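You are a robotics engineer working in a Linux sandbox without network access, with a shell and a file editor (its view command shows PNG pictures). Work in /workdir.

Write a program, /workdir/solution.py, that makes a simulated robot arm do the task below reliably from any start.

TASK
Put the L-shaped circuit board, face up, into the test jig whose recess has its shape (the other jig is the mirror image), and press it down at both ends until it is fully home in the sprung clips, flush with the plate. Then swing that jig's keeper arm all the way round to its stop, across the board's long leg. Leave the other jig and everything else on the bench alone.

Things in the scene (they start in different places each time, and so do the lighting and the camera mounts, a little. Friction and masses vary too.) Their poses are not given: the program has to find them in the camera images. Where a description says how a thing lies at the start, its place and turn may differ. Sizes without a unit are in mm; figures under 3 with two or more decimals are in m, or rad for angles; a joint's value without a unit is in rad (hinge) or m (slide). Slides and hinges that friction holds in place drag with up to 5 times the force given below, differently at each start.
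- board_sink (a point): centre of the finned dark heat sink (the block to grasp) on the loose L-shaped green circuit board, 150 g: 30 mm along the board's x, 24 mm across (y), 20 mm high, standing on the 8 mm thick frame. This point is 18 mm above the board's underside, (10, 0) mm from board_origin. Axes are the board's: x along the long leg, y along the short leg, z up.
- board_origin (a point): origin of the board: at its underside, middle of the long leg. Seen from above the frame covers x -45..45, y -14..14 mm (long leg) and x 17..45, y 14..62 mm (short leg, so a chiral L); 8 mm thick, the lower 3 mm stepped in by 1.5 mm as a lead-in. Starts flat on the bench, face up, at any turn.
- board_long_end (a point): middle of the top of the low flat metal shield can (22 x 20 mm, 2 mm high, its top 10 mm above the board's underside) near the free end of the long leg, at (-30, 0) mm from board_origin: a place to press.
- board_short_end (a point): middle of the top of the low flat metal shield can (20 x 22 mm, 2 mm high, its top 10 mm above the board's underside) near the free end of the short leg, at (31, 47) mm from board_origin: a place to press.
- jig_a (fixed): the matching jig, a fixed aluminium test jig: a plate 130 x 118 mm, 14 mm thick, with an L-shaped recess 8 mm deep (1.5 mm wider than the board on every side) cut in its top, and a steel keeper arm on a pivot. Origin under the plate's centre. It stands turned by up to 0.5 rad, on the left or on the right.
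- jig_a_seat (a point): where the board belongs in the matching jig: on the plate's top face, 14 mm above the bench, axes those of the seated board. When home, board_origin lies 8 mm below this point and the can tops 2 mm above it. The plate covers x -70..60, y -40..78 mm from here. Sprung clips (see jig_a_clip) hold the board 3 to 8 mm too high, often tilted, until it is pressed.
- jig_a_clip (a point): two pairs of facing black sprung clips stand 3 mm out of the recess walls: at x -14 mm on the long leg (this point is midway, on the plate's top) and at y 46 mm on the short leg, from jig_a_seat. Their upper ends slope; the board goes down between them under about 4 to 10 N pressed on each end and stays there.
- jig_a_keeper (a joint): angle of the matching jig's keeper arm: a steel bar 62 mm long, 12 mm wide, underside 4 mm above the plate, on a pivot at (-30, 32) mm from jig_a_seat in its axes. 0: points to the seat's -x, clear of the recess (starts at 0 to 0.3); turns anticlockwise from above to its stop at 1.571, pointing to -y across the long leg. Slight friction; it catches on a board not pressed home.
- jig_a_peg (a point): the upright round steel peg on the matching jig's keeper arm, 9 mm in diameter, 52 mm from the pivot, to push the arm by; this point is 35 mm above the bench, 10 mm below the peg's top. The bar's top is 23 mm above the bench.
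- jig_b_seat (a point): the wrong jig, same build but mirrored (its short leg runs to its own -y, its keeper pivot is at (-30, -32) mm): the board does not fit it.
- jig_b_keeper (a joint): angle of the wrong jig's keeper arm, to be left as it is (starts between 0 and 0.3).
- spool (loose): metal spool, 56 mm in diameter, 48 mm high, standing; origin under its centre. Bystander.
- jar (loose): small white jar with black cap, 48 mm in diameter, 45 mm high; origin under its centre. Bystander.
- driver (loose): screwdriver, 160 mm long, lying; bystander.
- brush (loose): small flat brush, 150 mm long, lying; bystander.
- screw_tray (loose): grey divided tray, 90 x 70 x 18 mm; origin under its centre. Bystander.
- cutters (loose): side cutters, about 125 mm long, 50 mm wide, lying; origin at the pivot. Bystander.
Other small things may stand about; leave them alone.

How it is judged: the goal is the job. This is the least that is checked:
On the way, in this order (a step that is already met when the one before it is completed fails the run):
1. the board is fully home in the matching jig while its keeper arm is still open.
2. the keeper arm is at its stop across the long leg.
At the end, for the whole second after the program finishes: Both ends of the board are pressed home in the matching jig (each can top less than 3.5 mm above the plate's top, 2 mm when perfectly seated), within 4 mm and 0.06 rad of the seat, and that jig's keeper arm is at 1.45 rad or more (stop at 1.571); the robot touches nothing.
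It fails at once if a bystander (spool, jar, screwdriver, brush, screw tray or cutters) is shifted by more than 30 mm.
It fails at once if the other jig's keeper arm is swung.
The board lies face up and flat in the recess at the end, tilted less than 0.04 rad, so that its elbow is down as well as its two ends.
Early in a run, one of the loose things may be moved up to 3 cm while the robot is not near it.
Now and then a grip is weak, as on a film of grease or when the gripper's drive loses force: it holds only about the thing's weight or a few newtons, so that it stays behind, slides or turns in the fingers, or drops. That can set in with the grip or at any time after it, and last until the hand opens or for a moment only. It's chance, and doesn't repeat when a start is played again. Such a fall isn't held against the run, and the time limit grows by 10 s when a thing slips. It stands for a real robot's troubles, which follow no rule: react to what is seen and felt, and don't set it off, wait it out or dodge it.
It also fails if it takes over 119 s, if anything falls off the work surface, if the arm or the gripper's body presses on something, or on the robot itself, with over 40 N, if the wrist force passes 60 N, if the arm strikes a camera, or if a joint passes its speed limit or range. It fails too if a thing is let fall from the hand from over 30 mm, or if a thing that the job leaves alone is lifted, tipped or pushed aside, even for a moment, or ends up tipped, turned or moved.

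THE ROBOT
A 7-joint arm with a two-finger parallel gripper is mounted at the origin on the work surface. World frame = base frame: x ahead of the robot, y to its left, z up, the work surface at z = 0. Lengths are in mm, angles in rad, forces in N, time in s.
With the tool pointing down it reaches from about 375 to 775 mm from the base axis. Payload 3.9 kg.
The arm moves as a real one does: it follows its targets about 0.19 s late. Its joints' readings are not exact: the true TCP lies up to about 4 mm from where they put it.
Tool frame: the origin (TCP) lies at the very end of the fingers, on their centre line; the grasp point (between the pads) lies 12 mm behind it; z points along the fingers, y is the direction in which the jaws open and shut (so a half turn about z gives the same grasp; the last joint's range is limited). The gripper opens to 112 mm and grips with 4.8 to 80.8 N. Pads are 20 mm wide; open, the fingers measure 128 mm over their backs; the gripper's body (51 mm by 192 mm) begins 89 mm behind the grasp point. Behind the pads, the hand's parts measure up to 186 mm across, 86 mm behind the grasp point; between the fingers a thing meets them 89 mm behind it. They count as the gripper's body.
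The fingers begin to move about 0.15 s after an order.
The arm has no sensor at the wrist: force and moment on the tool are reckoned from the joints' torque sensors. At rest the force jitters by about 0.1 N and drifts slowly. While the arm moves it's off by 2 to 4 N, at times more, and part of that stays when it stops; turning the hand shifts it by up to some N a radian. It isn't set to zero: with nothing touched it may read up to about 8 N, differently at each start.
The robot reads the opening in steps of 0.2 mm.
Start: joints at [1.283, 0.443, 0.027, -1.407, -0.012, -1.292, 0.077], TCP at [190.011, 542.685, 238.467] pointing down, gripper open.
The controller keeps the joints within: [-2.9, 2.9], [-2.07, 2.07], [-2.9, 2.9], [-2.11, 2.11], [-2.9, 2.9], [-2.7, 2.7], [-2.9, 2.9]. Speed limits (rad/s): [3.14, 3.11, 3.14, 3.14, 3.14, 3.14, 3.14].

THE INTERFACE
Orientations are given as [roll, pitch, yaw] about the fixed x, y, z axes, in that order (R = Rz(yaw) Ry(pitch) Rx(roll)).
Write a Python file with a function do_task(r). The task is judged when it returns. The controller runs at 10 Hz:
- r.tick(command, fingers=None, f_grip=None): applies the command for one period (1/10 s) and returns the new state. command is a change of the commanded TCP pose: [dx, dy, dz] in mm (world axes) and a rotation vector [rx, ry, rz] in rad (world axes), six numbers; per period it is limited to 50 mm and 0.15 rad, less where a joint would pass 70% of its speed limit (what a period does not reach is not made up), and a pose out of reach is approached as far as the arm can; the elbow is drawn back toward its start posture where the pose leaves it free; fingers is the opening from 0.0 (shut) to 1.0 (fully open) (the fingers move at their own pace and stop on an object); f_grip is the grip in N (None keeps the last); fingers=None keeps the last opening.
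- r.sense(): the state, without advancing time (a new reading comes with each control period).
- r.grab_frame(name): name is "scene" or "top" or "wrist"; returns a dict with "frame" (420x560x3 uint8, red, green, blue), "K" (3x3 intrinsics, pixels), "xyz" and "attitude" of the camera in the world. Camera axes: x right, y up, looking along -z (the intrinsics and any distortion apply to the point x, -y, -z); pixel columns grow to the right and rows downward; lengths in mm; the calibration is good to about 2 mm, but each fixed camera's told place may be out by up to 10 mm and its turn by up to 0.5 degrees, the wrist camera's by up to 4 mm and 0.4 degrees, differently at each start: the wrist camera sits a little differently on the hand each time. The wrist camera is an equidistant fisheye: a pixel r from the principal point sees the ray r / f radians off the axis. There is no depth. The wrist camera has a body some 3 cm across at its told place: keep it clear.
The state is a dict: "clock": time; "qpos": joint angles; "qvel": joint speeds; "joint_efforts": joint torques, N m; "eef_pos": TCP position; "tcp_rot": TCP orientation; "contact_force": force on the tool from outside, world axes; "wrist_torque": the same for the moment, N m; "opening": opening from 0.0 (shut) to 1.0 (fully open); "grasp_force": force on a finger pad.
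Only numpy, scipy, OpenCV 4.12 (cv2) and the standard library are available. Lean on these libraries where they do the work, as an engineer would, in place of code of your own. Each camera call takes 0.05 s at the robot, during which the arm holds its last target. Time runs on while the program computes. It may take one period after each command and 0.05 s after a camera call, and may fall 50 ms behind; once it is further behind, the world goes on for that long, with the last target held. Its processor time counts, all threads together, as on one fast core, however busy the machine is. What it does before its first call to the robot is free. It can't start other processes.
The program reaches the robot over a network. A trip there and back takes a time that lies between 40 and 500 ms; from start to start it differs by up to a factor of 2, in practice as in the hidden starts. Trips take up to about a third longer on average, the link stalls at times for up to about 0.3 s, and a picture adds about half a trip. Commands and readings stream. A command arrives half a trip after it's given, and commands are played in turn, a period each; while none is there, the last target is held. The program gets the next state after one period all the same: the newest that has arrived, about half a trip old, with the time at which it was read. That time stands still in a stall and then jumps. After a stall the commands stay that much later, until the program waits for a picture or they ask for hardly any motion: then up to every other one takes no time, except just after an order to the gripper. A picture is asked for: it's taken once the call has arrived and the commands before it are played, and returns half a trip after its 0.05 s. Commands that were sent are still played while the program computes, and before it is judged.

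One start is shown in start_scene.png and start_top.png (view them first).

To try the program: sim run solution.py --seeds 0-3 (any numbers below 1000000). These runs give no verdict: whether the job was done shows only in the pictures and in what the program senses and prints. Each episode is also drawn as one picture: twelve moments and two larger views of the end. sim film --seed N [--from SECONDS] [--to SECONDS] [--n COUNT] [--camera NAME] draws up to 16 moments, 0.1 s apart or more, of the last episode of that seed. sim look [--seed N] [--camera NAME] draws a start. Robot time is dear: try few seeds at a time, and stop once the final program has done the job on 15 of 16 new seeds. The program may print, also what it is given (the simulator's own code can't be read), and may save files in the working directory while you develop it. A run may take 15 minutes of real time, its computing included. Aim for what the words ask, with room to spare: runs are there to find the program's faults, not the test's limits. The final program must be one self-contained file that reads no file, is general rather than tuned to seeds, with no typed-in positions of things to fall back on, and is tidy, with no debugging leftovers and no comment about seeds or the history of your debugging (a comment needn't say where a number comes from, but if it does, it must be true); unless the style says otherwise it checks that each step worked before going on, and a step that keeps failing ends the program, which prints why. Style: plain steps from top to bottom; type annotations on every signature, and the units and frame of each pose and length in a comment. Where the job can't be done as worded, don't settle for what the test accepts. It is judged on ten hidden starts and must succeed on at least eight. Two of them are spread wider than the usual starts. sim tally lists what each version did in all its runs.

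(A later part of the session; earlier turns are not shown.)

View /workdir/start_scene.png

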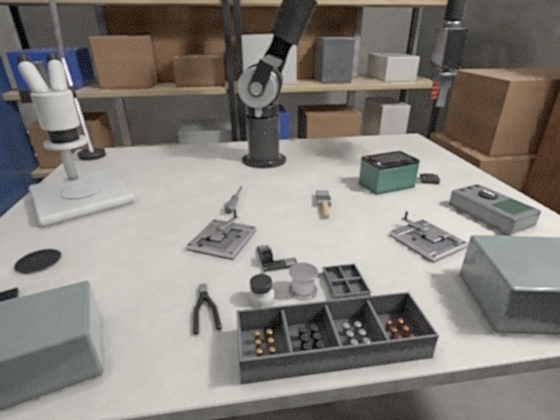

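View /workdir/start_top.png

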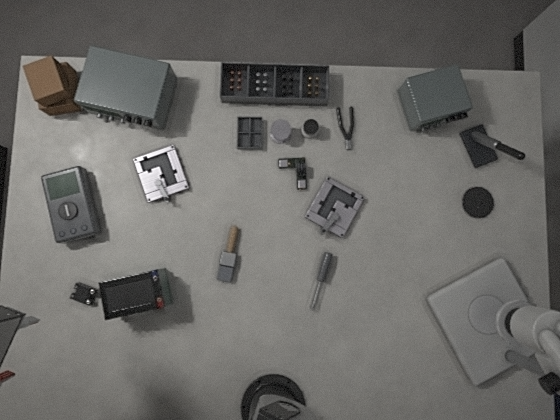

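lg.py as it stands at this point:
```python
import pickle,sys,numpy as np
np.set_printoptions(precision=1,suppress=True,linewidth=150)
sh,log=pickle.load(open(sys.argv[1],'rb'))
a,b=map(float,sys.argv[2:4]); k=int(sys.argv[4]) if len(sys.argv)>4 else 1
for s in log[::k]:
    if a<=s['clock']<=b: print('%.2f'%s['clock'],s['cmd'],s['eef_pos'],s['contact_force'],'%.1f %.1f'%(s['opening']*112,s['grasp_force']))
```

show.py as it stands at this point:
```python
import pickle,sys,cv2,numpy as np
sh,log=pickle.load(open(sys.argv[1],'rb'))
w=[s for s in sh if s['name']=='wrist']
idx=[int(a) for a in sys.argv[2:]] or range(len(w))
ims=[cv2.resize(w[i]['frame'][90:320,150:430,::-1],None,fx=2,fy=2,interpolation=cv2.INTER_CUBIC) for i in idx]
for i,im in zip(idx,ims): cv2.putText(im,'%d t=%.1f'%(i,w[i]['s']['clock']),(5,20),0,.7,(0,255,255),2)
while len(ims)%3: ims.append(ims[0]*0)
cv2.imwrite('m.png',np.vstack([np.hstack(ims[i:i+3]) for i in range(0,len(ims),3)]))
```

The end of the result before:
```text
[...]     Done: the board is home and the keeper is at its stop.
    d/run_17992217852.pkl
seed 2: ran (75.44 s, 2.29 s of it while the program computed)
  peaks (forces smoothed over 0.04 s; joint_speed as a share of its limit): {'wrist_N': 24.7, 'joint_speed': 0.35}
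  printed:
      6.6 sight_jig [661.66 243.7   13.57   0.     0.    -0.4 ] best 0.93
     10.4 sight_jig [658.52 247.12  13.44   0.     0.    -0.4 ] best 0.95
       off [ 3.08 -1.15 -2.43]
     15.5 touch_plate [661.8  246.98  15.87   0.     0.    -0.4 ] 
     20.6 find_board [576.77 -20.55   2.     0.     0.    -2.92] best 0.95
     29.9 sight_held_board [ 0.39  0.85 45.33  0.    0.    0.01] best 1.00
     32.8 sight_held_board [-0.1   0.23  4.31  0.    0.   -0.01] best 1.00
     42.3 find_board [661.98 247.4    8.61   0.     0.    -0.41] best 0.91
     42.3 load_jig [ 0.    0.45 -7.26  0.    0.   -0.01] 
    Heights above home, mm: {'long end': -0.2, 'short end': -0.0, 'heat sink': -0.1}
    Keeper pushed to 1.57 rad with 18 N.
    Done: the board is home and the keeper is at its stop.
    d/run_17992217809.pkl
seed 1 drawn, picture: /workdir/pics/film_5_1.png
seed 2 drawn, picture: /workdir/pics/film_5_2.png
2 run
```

View /workdir/pics/film_5_2.png

```bash
cd /workdir; python3 lg.py d/run_17992217852.pkl 24 86 3; python3 show.py d/run_17992217852.pkl
```

View /workdir/m.png

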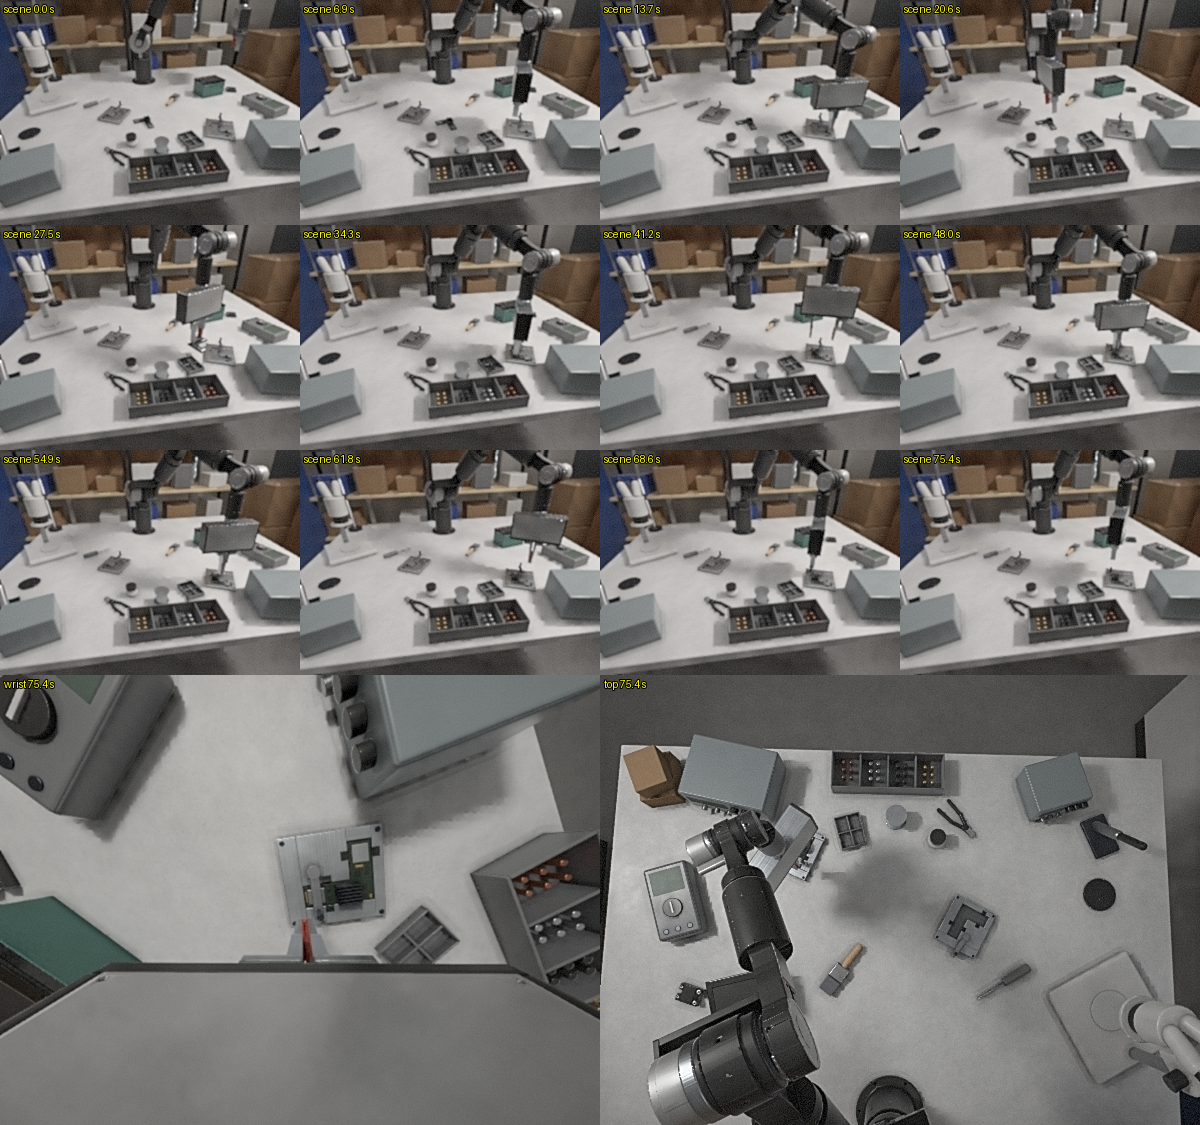

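```text
24.28 [514.7  85.5  51.1] [506.9  93.9  67. ] [-6.2  2.6 -0.5] 45.0 0.0
24.57 [514.7  85.5  25.6] [514.6  86.2  60.4] [-6.2  3.2 -0.9] 45.0 0.0
24.88 [514.7  85.5  15.8] [517.   86.7  42.7] [-5.6  1.3  0.5] 45.0 0.0
25.18 [514.7  85.5  15.8] [515.   85.8  20.9] [-5.   3.1  0.9] 45.0 0.0
25.48 [514.7  85.5  15.8] [515.   85.8  16.8] [-5.9  3.9  0.2] 45.0 0.0
25.78 [514.7  85.5  15.8] [514.7  85.8  16. ] [-5.3  3.9  0.1] 45.0 0.0
26.08 [514.7  85.5  15.8] [514.4  85.7  15.5] [-5.3  3.2 -0.2] 45.0 0.0
26.38 [514.7  85.5  15.8] [514.2  85.6  15. ] [-5.3  3.5 -0.6] 45.0 0.0
26.68 [514.7  85.5  15.8] [514.3  85.7  15.5] [-5.4  2.7 -0.5] 45.0 0.0
26.98 [514.7  85.5  15.8] [514.9  85.8  16.4] [-5.7  2.6 -0.7] 45.0 0.0
27.28 [514.7  85.5  15.8] [514.9  85.8  16.5] [-5.7  2.4 -1. ] 45.0 0.0
27.58 [514.7  85.5  15.8] [514.9  85.8  16.5] [-5.8  2.5 -1. ] 45.0 0.0
27.88 [514.7  85.5  15.8] [514.8  85.8  16.5] [-5.5  2.7 -0.9] 30.5 0.0
28.18 [514.7  85.5  20. ] [514.9  85.8  16.5] [-5.8  2.8 -0.6] 29.6 60.0
28.48 [514.7  85.5  45.9] [515.   85.9  16.7] [-5.4  2.4 -2.2] 29.6 60.0
28.78 [514.7  85.5  71.8] [512.3  85.2  29. ] [-5.1  1.8 -2.3] 29.6 60.0
29.07 [515.3  84.9  76. ] [514.8  86.   57.5] [-5.2  3.7 -1.6] 29.6 60.0
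29.38 [527.7  71.   76. ] [515.1  85.9  74.7] [-7.2  2.8 -1.5] 29.6 60.0
29.68 [546.4  47.9  76. ] [519.3  80.9  77.2] [-6.   3.4 -2.1] 29.6 60.0
29.98 [564.1  23.2  76. ] [536.4  63.2  81.5] [-7.6  1.7 -1.9] 29.6 60.0
30.27 [580.6  -3.   76. ] [554.7  39.4  81.9] [-6.2  0.8 -3.1] 29.6 60.0
30.57 [595.9 -30.6  76. ] [571.9  13.9  81.9] [-5.2 -1.  -3.6] 29.6 60.0
30.88 [609.8 -59.7  76. ] [588.  -12.9  82.1] [-4.5 -2.2 -1.9] 29.6 60.0
31.18 [622.3 -90.2  76. ] [603.1 -42.   82.2] [-4.2 -1.7 -1.7] 29.6 60.0
31.48 [ 633.2 -121.9   76. ] [616.4 -71.8  82.2] [-2.3 -4.  -2.5] 29.6 60.0
31.77 [ 642.5 -154.8   76. ] [ 628.  -102.    82.3] [-2.5 -1.8 -3.1] 29.6 60.0
32.08 [ 650.  -188.9   76. ] [ 638.2 -134.3   82.4] [-1.5 -2.2 -2.4] 29.6 60.0
32.38 [ 655.1 -219.    76. ] [ 646.9 -167.7   82.6] [ 1.   0.7 -1.5] 29.6 60.0
32.67 [ 655.8 -223.9   76. ] [ 653.6 -201.7   82.6] [ 2.3  0.2 -1.1] 29.6 60.0
32.98 [ 655.8 -223.9   76. ] [ 658.2 -220.8   82.9] [ 2.1  1.4 -0.6] 29.6 60.0
33.27 [ 655.8 -223.9   76. ] [ 655.2 -226.    78.7] [ 1.   0.9 -1.4] 29.6 60.0
33.58 [ 655.8 -223.9   76. ] [ 655.1 -223.7   76.8] [ 0.7  0.2 -1.8] 29.6 60.0
33.88 [ 655.8 -223.9   76. ] [ 655.7 -223.6   76.6] [ 0.6  0.3 -2.2] 29.6 60.0
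34.79 [ 655.8 -224.    75.3] [ 656.  -223.6   76.7] [ 0.8  0.  -2. ] 29.6 60.0
35.09 [ 655.7 -224.5   59.9] [ 656.  -223.6   76.7] [ 0.8  0.1 -1.8] 29.6 60.0
35.40 [ 655.6 -225.3   39. ] [ 656.6 -224.1   71.6] [ 0.  -0.3 -1.9] 29.6 60.0
35.69 [ 655.6 -225.5   35.6] [ 657.3 -225.1   52.4] [ 2.5  1.7 -1.6] 29.6 60.0
36.00 [ 655.6 -225.5   35.6] [ 655.8 -225.1   37.7] [ 1.1  1.  -0.7] 29.6 60.0
36.29 [ 655.6 -225.5   35.6] [ 654.4 -224.7   35.6] [ 0.7  1.7 -0.5] 29.6 60.0
36.59 [ 655.6 -225.5   35.6] [ 654.8 -224.8   35.7] [ 1.9  0.6 -2.4] 29.6 60.0
36.90 [ 655.6 -225.5   35.6] [ 655.5 -225.1   36.1] [ 1.4  0.  -2.1] 29.6 60.0
37.20 [ 655.6 -225.5   35.6] [ 655.8 -225.2   36.3] [ 2.2 -0.1 -1.9] 29.6 60.0
38.11 [ 655.6 -225.5   34. ] [ 655.8 -225.2   36.3] [ 2.2  0.3 -1.9] 29.6 60.0
38.42 [ 655.6 -225.5   32.7] [ 655.6 -225.1   35.9] [ 2.6 -0.5 -2.1] 29.6 60.0
38.71 [ 655.6 -225.5   31. ] [ 655.5 -225.1   33.9] [ 2.5  0.8 -1.4] 29.6 60.0
39.01 [ 655.6 -225.5   29.7] [ 655.7 -225.1   32.9] [ 2.7  0.7 -1.1] 29.6 60.0
39.31 [ 655.6 -225.5   27.9] [ 655.7 -225.1   31. ] [ 2.6  1.4 -1.2] 29.6 60.0
39.61 [ 655.6 -225.5   26.7] [ 655.7 -225.2   29.8] [ 2.6  1.6 -1.1] 29.6 60.0
39.91 [ 655.6 -225.5   25. ] [ 655.7 -225.2   28. ] [ 1.3  1.5 -1.6] 29.6 60.0
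40.22 [ 655.6 -225.5   23.7] [ 655.9 -225.3   26.8] [ 1.3  1.4 -0.2] 29.6 60.0
40.51 [ 655.6 -225.5   22.6] [ 656.  -225.3   25.6] [0.9 1.8 2.4] 29.6 60.0
40.81 [ 655.6 -225.5   20.9] [ 655.9 -225.2   24.1] [1.9 1.9 2.8] 29.6 60.0
41.11 [ 655.6 -225.5   19.9] [ 655.9 -225.3   23.1] [2.3 1.4 4.9] 29.6 60.0
41.41 [ 655.6 -225.5   19.3] [ 655.9 -225.3   22.9] [-1.2  3.5 14.9] 29.6 60.0
41.71 [ 655.6 -225.5   18.9] [ 655.9 -225.3   22.9] [-2.4  4.4 19.4] 29.6 60.0
42.02 [ 655.6 -225.5   18.6] [ 655.9 -225.3   22.9] [-3.2  4.9 21.9] 29.6 60.0
42.32 [ 655.6 -225.5   22.9] [ 655.9 -225.3   22.9] [-3.7  5.2 23.9] 29.6 60.0
42.62 [ 655.6 -225.5   22.9] [ 655.9 -225.3   22.9] [-3.9  4.4 17.1] 29.6 60.0
42.91 [ 655.6 -225.5   22.9] [ 656.1 -225.    22.6] [ 0.8  0.8 -1.1] 43.3 0.0
43.21 [ 655.6 -225.5   37.3] [ 655.9 -225.    22.7] [ 0.7  1.3 -1.1] 43.6 0.0
43.52 [ 655.6 -225.5   70.5] [ 654.8 -224.8   23.7] [ 2.4  0.8 -1.7] 43.6 0.0
43.81 [ 655.6 -225.5   76. ] [ 655.2 -225.7   50.6] [4.4 0.4 0.2] 43.6 0.0
44.11 [ 652.6 -225.6   76. ] [ 655.5 -226.5   74.6] [2.  0.3 0.5] 43.6 0.0
44.41 [ 644.7 -225.8   76. ] [ 655.7 -223.8   76. ] [ 0.5  0.9 -0.7] 69.4 0.0
44.71 [ 636.6 -226.    76. ] [ 651.7 -224.    78.2] [ 2.  -0.5 -2.2] 80.0 0.0
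45.02 [ 628.5 -226.1   76. ] [ 643.7 -224.1   78.2] [ 1.  -1.8 -0.2] 80.0 0.0
45.31 [ 620.7 -226.2   76. ] [ 635.9 -224.1   78.1] [ 1.7 -2.4 -0.4] 80.0 0.0
45.61 [ 617.8 -226.2   76. ] [ 627.9 -224.1   78. ] [-1.4 -3.  -0.4] 80.0 0.0
45.92 [ 617.8 -226.2   76. ] [ 621.4 -224.2   78. ] [-4.  -2.1 -0.1] 80.0 0.0
46.21 [ 617.8 -226.2   76. ] [ 619.5 -223.3   77.7] [-4.2 -3.1 -1.7] 80.0 0.0
46.51 [ 617.8 -226.2   76. ] [ 618.3 -225.    76.9] [-3.7 -3.2 -0.7] 80.0 0.0
46.82 [ 617.8 -226.2   76. ] [ 618.  -225.8   76.7] [-3.4 -3.4 -0.6] 80.0 0.0
48.01 [ 617.8 -226.2   76. ] [ 618.  -225.9   76.6] [-3.  -3.5 -0.4] 80.0 0.0
48.30 [ 618.4 -230.4   69.4] [ 617.9 -225.8   76.6] [-2.9 -3.5 -0.2] 80.0 0.0
48.60 [ 619.8 -240.2   54.1] [ 618.5 -226.7   76.3] [-3.5 -3.  -0.2] 54.2 0.0
48.90 [ 620.  -241.9   51.5] [ 617.5 -235.5   67.5] [-3.1 -3.2  0.2] 16.8 0.0
49.21 [ 620.  -241.9   50.7] [ 617.8 -242.6   56.7] [-4.1 -1.4  0.3] 0.5 0.0
49.51 [ 620.  -241.9   32.9] [ 620.5 -240.3   53.7] [-4.4 -3.4 -1.1] 0.5 0.0
49.81 [ 620.  -241.9   22.4] [ 622.9 -241.8   47.3] [-3.8 -3.7  0.5] 0.5 0.0
50.10 [ 620.  -241.9   22.4] [ 620.3 -241.5   27.6] [-5.5 -2.5  0. ] 0.5 0.0
50.40 [ 620.  -241.9   22.4] [ 620.1 -241.5   22.7] [-5.  -2.   1.7] 0.5 0.0
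50.71 [ 620.  -241.9   22.4] [ 619.3 -241.2   20.5] [-4.9 -3.   2.3] 0.5 0.0
51.01 [ 620.  -241.9   22.4] [ 619.6 -241.4   21.4] [-4.2 -1.8  1.9] 0.5 0.0
51.31 [ 620.  -241.9   22.4] [ 620.2 -241.6   22.9] [-4.2 -1.8  0.5] 0.5 0.0
51.60 [ 620.  -241.9   22.4] [ 620.2 -241.5   23. ] [-4.5 -1.7  0.3] 0.5 0.0
51.90 [ 620.  -241.9   20.2] [ 620.2 -241.6   23.1] [-4.4 -1.6  0.4] 0.5 0.0
52.21 [ 620.  -241.9   19.8] [ 620.3 -241.6   22.3] [-4.4 -1.8  0.3] 0.5 0.0
52.50 [ 620.  -241.9   18.6] [ 620.3 -241.6   21.2] [-4.3 -2.   0.4] 0.5 0.0
52.81 [ 620.  -241.9   17.7] [ 620.3 -241.6   20.2] [-4.3 -2.2  0.5] 0.5 0.0
53.10 [ 620.  -241.9   16.7] [ 620.4 -241.6   19.3] [-4.8 -1.9  0.6] 0.5 0.0
53.41 [ 620.  -241.9   15.9] [ 620.4 -241.6   18.5] [-5.  -1.7  0.7] 0.5 0.0
53.71 [ 620.  -241.9   15.2] [ 620.5 -241.6   17.8] [-5.7 -1.4  0.8] 0.5 0.0
54.00 [ 620.  -241.9   14.7] [ 620.5 -241.7   17.6] [-9.2  0.5 13.3] 0.5 6.2
54.30 [ 620.  -241.9   18.5] [ 620.7 -241.8   17.6] [-13.1   2.9  23.5] 0.5 11.4
54.60 [ 620.  -241.9   39.3] [ 620.8 -241.9   17.6] [-10.9   0.4  19.2] 0.5 9.3
54.90 [ 620.  -241.9   51.5] [ 619.2 -241.    21.4] [-4.6 -0.4 -0.9] 0.5 0.0
55.21 [ 633.  -217.4   51.5] [ 619.8 -241.4   46.5] [-5.7 -0.1 -0.8] 0.5 0.0
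55.50 [ 652.7 -174.5   51.5] [ 621.4 -240.3   52.2] [-4.9 -2.1 -2.1] 0.5 0.0
55.80 [ 653.5 -172.5   50.7] [ 644.5 -197.5   56.5] [-4.7 -2.1 -0.4] 0.5 0.0
56.10 [ 653.5 -172.5   32.9] [ 653.3 -173.3   52.6] [-4.2 -1.2 -0.1] 0.5 0.0
56.41 [ 653.5 -172.5   22.4] [ 654.7 -172.9   47.2] [-4.3 -2.1 -0.5] 0.5 0.0
56.71 [ 653.5 -172.5   22.4] [ 653.8 -172.3   27.5] [-4.5 -2.2 -1.8] 0.5 0.0
57.01 [ 653.5 -172.5   22.4] [ 653.9 -171.9   23.5] [-5.7 -2.  -0.3] 0.5 0.0
57.30 [ 653.5 -172.5   22.4] [ 653.9 -171.5   23.2] [-5.2 -1.6 -0.7] 0.5 0.0
57.60 [ 653.5 -172.5   22.4] [ 653.9 -171.1   23. ] [-5.2 -0.9 -0.2] 0.5 0.0
57.90 [ 653.5 -172.5   22.4] [ 654.  -170.8   23. ] [-4.8 -0.4 -0.1] 0.5 0.0
58.21 [ 653.5 -172.5   21.6] [ 653.8 -171.4   22.8] [-5.  -0.9 -0.1] 0.5 0.0
58.50 [ 653.5 -172.5   20.1] [ 653.5 -172.2   22.8] [-5.   0.  -0.7] 0.5 0.0
58.80 [ 653.5 -172.5   19.8] [ 654.  -172.3   22.3] [-4.3 -0.6 -1.4] 0.5 0.0
59.10 [ 653.5 -172.5   18.1] [ 653.7 -172.2   20.7] [-4.8 -1.  -1.8] 0.5 0.0
59.40 [ 653.5 -172.5   17.6] [ 653.7 -172.2   19.9] [-4.4 -0.5 -1.5] 0.5 0.0
59.71 [ 653.5 -172.5   16.1] [ 653.7 -172.2   18.6] [-3.9 -1.1 -1.7] 0.5 0.0
60.01 [ 653.5 -172.5   15.4] [ 653.7 -172.2   17.7] [-5.1 -0.4  1.7] 0.5 1.8
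60.30 [ 653.5 -172.5   14.9] [ 653.7 -172.2   17.7] [-6.5 -0.1  3.9] 0.5 3.1
60.61 [ 653.5 -172.5   14.8] [ 653.8 -172.2   17.7] [-7.8  0.4  8.3] 0.5 5.4
60.90 [ 653.5 -172.5   14.7] [ 653.8 -172.2   17.7] [-8.3  0.5  8.6] 0.5 5.5
61.21 [ 653.5 -172.5   14.6] [ 653.8 -172.2   17.7] [-8.6  0.3  8.9] 0.5 5.6
61.51 [ 653.5 -172.5   14.3] [ 653.8 -172.2   17.6] [-8.8  0.2 11.9] 0.5 7.0
61.81 [ 653.5 -172.5   13.8] [ 653.8 -172.2   17.6] [-9.2  0.4 12. ] 0.5 7.1
62.11 [ 653.5 -172.5   13.3] [ 653.8 -172.2   17.6] [-10.3   1.4  18.9] 0.5 10.5
62.41 [ 653.5 -172.5   22.3] [ 653.8 -172.2   17.6] [-10.1   1.6  18.9] 0.5 10.6
62.70 [ 653.5 -172.5   46.8] [ 653.8 -172.2   17.6] [-10.2   1.5  19. ] 0.5 10.6
63.00 [ 653.7 -174.6   51.5] [ 649.5 -171.4   24.5] [-3.5 -2.6 -3.4] 0.5 0.0
63.31 [ 657.  -212.4   51.5] [ 653.5 -172.8   49.7] [-3.  -2.4 -1.2] 0.5 0.0
63.61 [ 657.6 -223.    51.5] [ 657.3 -187.7   57.2] [-3.5 -0.1  0.8] 0.5 0.0
63.90 [ 657.6 -223.    44.1] [ 657.4 -219.2   53. ] [-3.7 -0.1 -1. ] 0.5 0.0
64.21 [ 657.6 -223.    40.4] [ 657.3 -222.1   50.6] [-4.6 -2.  -0.5] 0.5 0.0
64.50 [ 657.6 -223.    40.4] [ 659.3 -222.6   43.7] [-4.4 -3.5  1.4] 0.5 0.0
64.81 [ 657.6 -223.    40.4] [ 658.2 -222.3   41.4] [-4.5 -2.2  1. ] 0.5 0.0
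65.10 [ 657.6 -223.    40.4] [ 657.7 -222.9   41.1] [-4.3 -1.9  1.1] 0.5 0.0
65.41 [ 657.6 -223.    39.6] [ 657.6 -223.2   41.1] [-3.9 -1.3  0.6] 0.5 0.0
65.71 [ 657.6 -223.    38.3] [ 657.5 -223.2   41. ] [-4.4 -1.1  0.9] 0.5 0.0
66.01 [ 657.6 -223.    37.5] [ 657.6 -223.1   39.4] [-4.4 -2.4 -0.4] 0.5 0.0
66.30 [ 657.6 -223.    35.9] [ 657.8 -222.5   38.7] [-4.2 -2.6 -0.1] 0.5 0.0
66.61 [ 657.6 -223.    35. ] [ 657.8 -222.7   37.2] [-4.6 -1.9 -0.2] 0.5 0.0
66.91 [ 657.6 -223.    33.7] [ 657.8 -222.6   36.4] [-5.1 -1.8 -0.8] 0.5 0.0
67.21 [ 657.6 -223.    32.9] [ 657.9 -222.6   35.8] [-7.1 -0.8  5.5] 0.5 3.0
67.50 [ 657.6 -223.    32.8] [ 657.9 -222.6   35.7] [-8.1 -0.6 10.2] 0.5 5.4
67.80 [ 657.6 -223.    32.1] [ 657.9 -222.6   35.8] [-8.8 -0.3 10.7] 0.5 5.6
68.11 [ 657.6 -223.    31.5] [ 657.9 -222.6   35.7] [-10.    0.5  17.8] 0.5 9.1
68.40 [ 657.6 -223.    31.3] [ 657.9 -222.6   35.7] [-9.9  0.6 17.9] 0.5 9.1
68.71 [ 657.6 -223.    31.1] [ 657.9 -222.6   35.7] [-10.9   0.8  18.5] 0.5 9.4
69.00 [ 657.6 -223.    35.7] [ 657.9 -222.6   35.7] [-11.3   1.   22.3] 0.5 11.3
69.31 [ 657.6 -223.    49.6] [ 657.9 -222.6   35.7] [-11.5   0.9  22.4] 0.5 11.4
69.60 [ 657.6 -223.    63.5] [ 657.8 -222.6   35.7] [-3.6 -2.1 15.5] 0.5 8.1
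69.90 [ 628.9 -221.7   63.5] [ 656.3 -222.2   53.4] [-5.7 -2.3 -0.5] 0.5 0.0
70.20 [ 563.1 -216.1   63.5] [ 652.5 -223.2   64.7] [-3.4 -2.3 -0.1] 0.5 0.0
70.50 [ 552.2 -214.8   62.9] [ 602.4 -219.8   64.8] [-3.2 -3.6  1.2] 0.5 0.0
70.81 [ 552.2 -214.8   48.5] [ 559.4 -214.1   66.1] [-1.8 -1.8 -1.4] 0.5 0.0
71.11 [ 552.2 -214.8   34.2] [ 553.7 -216.4   62.2] [-3.  -2.1  0.3] 0.5 0.0
71.41 [ 552.2 -214.8   33.5] [ 552.3 -216.    43. ] [-3.7 -2.8 -1.4] 0.5 0.0
71.70 [ 552.2 -214.8   33.5] [ 552.4 -214.5   34.7] [-1.5 -2.6 -1.1] 0.5 0.0
72.00 [ 552.2 -214.8   33.5] [ 551.9 -214.3   34. ] [-1.7 -1.8 -0.9] 0.5 0.0
72.30 [ 552.2 -214.8   33.5] [ 551.2 -214.1   33.5] [-2.3 -2.4 -0.3] 0.5 0.0
72.61 [ 552.2 -214.8   33.5] [ 551.6 -214.2   33.7] [-1.6 -2.3  0.3] 0.5 0.0
72.91 [ 552.2 -214.8   33.5] [ 552.4 -214.5   34.1] [-1.9 -2.6  0.7] 0.5 0.0
73.21 [ 552.2 -214.8   33.5] [ 552.5 -214.5   34.2] [-2.3 -2.8  0.9] 0.5 0.0
73.50 [ 552.8 -221.2   33.5] [ 552.7 -214.5   34.2] [-2.3 -2.7  0.6] 0.5 0.0
73.80 [ 554.1 -227.5   33.5] [ 553.3 -215.7   34.2] [-2.6 -3.8 -0.6] 0.5 0.0
74.11 [ 555.9 -232.7   33.5] [ 554.7 -221.9   34.5] [-2.3 -1.9 -1.2] 0.5 0.0
74.41 [ 558.5 -238.5   33.5] [ 556.  -227.5   34.3] [-2.5 -2.3 -0.3] 0.5 0.0
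74.70 [ 561.7 -243.7   33.5] [ 558.1 -233.    34.3] [-3.1 -3.9  0.4] 0.5 0.0
75.01 [ 565.1 -248.1   33.5] [ 560.3 -237.9   34.2] [-4.4 -0.7  2.3] 0.5 1.4
75.30 [ 569.4 -252.5   33.5] [ 563.5 -243.    34.2] [-2.7 -0.6  1.1] 0.5 1.4
75.60 [ 574.1 -256.4   33.5] [ 567.  -247.4   34.2] [-2.1 -0.2  3.4] 0.5 1.4
75.90 [ 579.2 -259.7   33.5] [ 571.4 -251.8   34.2] [-2.  -1.5  2.8] 0.5 1.4
76.21 [ 584.9 -262.5   33.5] [ 576.2 -255.6   34.2] [-3.1 -1.  -0. ] 0.5 1.4
76.51 [ 590.9 -264.6   33.5] [ 581.7 -258.9   34.2] [-0.9 -1.3  1.3] 0.5 1.4
76.80 [ 597.2 -266.    33.5] [ 587.3 -261.4   34.2] [-0.9 -0.6  1.3] 0.5 1.4
77.11 [ 603.5 -266.7   33.5] [ 593.6 -263.4   34.2] [-2.5 -0.9  1.9] 0.5 1.4
77.41 [ 609.9 -266.6   33.5] [ 599.9 -264.5   34.3] [-2.2  0.5  2. ] 0.5 1.4
77.71 [ 613.1 -266.2   33.5] [ 606.3 -264.7   34.3] [-2.4 -1.1  1.5] 0.5 1.4
78.00 [ 616.3 -265.7   33.5] [ 610.6 -265.3   33.8] [-1.1  1.4 -1.7] 0.5 1.2
78.30 [ 619.4 -264.9   33.5] [ 614. -267.   34.] [-1.7  0.8 -1.9] 0.5 1.2
78.60 [ 620.4 -264.7   33.5] [ 617.1 -266.3   34.1] [-3.3 -0.7 -2. ] 0.5 2.2
78.91 [ 620.4 -264.7   33.5] [ 617.5 -266.6   34. ] [-7.1 -1.8 -0.8] 0.5 4.5
79.20 [ 619.9 -264.7   33.5] [ 617.5 -266.6   34. ] [-6.1 -1.3 -1.3] 0.5 4.5
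79.50 [ 611.6 -266.2   33.5] [ 617.5 -266.6   34. ] [-5.3 -1.7 -1.7] 0.5 4.2
79.80 [ 609.3 -266.6   33.5] [ 617.  -266.1   34.1] [-0.1 -1.2 -3.7] 0.5 1.1
80.10 [ 609.3 -266.6   33.5] [ 612.  -265.8   31.9] [ 1.4  0.7 -0.3] 0.5 0.0
80.41 [ 609.3 -266.6   33.5] [ 609.8 -266.1   33.3] [ 2.8  0.8 -1.3] 0.5 0.0
80.70 [ 609.3 -266.6   33.5] [ 609.3 -266.2   34. ] [ 1.9  0.7 -2.3] 0.5 0.0
81.01 [ 609.3 -266.6   33.5] [ 608.8 -266.    34.2] [ 1.7  1.4 -2. ] 0.5 0.0
81.30 [ 609.3 -266.6   33.5] [ 608.3 -265.8   34.3] [ 2.1  0.3 -1.5] 0.5 0.0
81.60 [ 609.3 -266.6   33.5] [ 609.7 -266.4   35.5] [ 1.7  1.4 -1.4] 0.5 0.0
81.90 [ 609.3 -266.6   33.5] [ 610.2 -266.5   36.1] [ 1.4  1.8 -1.3] 0.5 0.0
82.21 [ 609.3 -266.6   33.5] [ 609.7 -266.4   34.6] [ 1.4  1.2 -0.7] 0.5 0.0
82.50 [ 609.3 -266.6   48.5] [ 609.6 -266.4   34.2] [ 1.1  1.  -0.9] 0.5 0.0
82.81 [ 609.3 -266.6   73.8] [ 609.8 -266.3   35.2] [ 2.1  1.4 -0.8] 0.5 0.0
83.11 [ 609.3 -266.6   75. ] [ 609.3 -266.4   60.1] [ 3.9  1.1 -0.7] 0.5 0.0
83.41 [ 609.3 -266.6   75. ] [ 609.6 -266.5   74.8] [ 2.1  1.  -3.2] 0.5 0.0
83.70 [ 609.3 -266.6   75. ] [ 609.5 -266.1   75.3] [ 1.7  0.7 -3.6] 0.5 0.0
84.00 [ 609.3 -266.6   75. ] [ 609.5 -266.2   75.5] [ 1.8  0.5 -3.5] 0.5 0.0
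```

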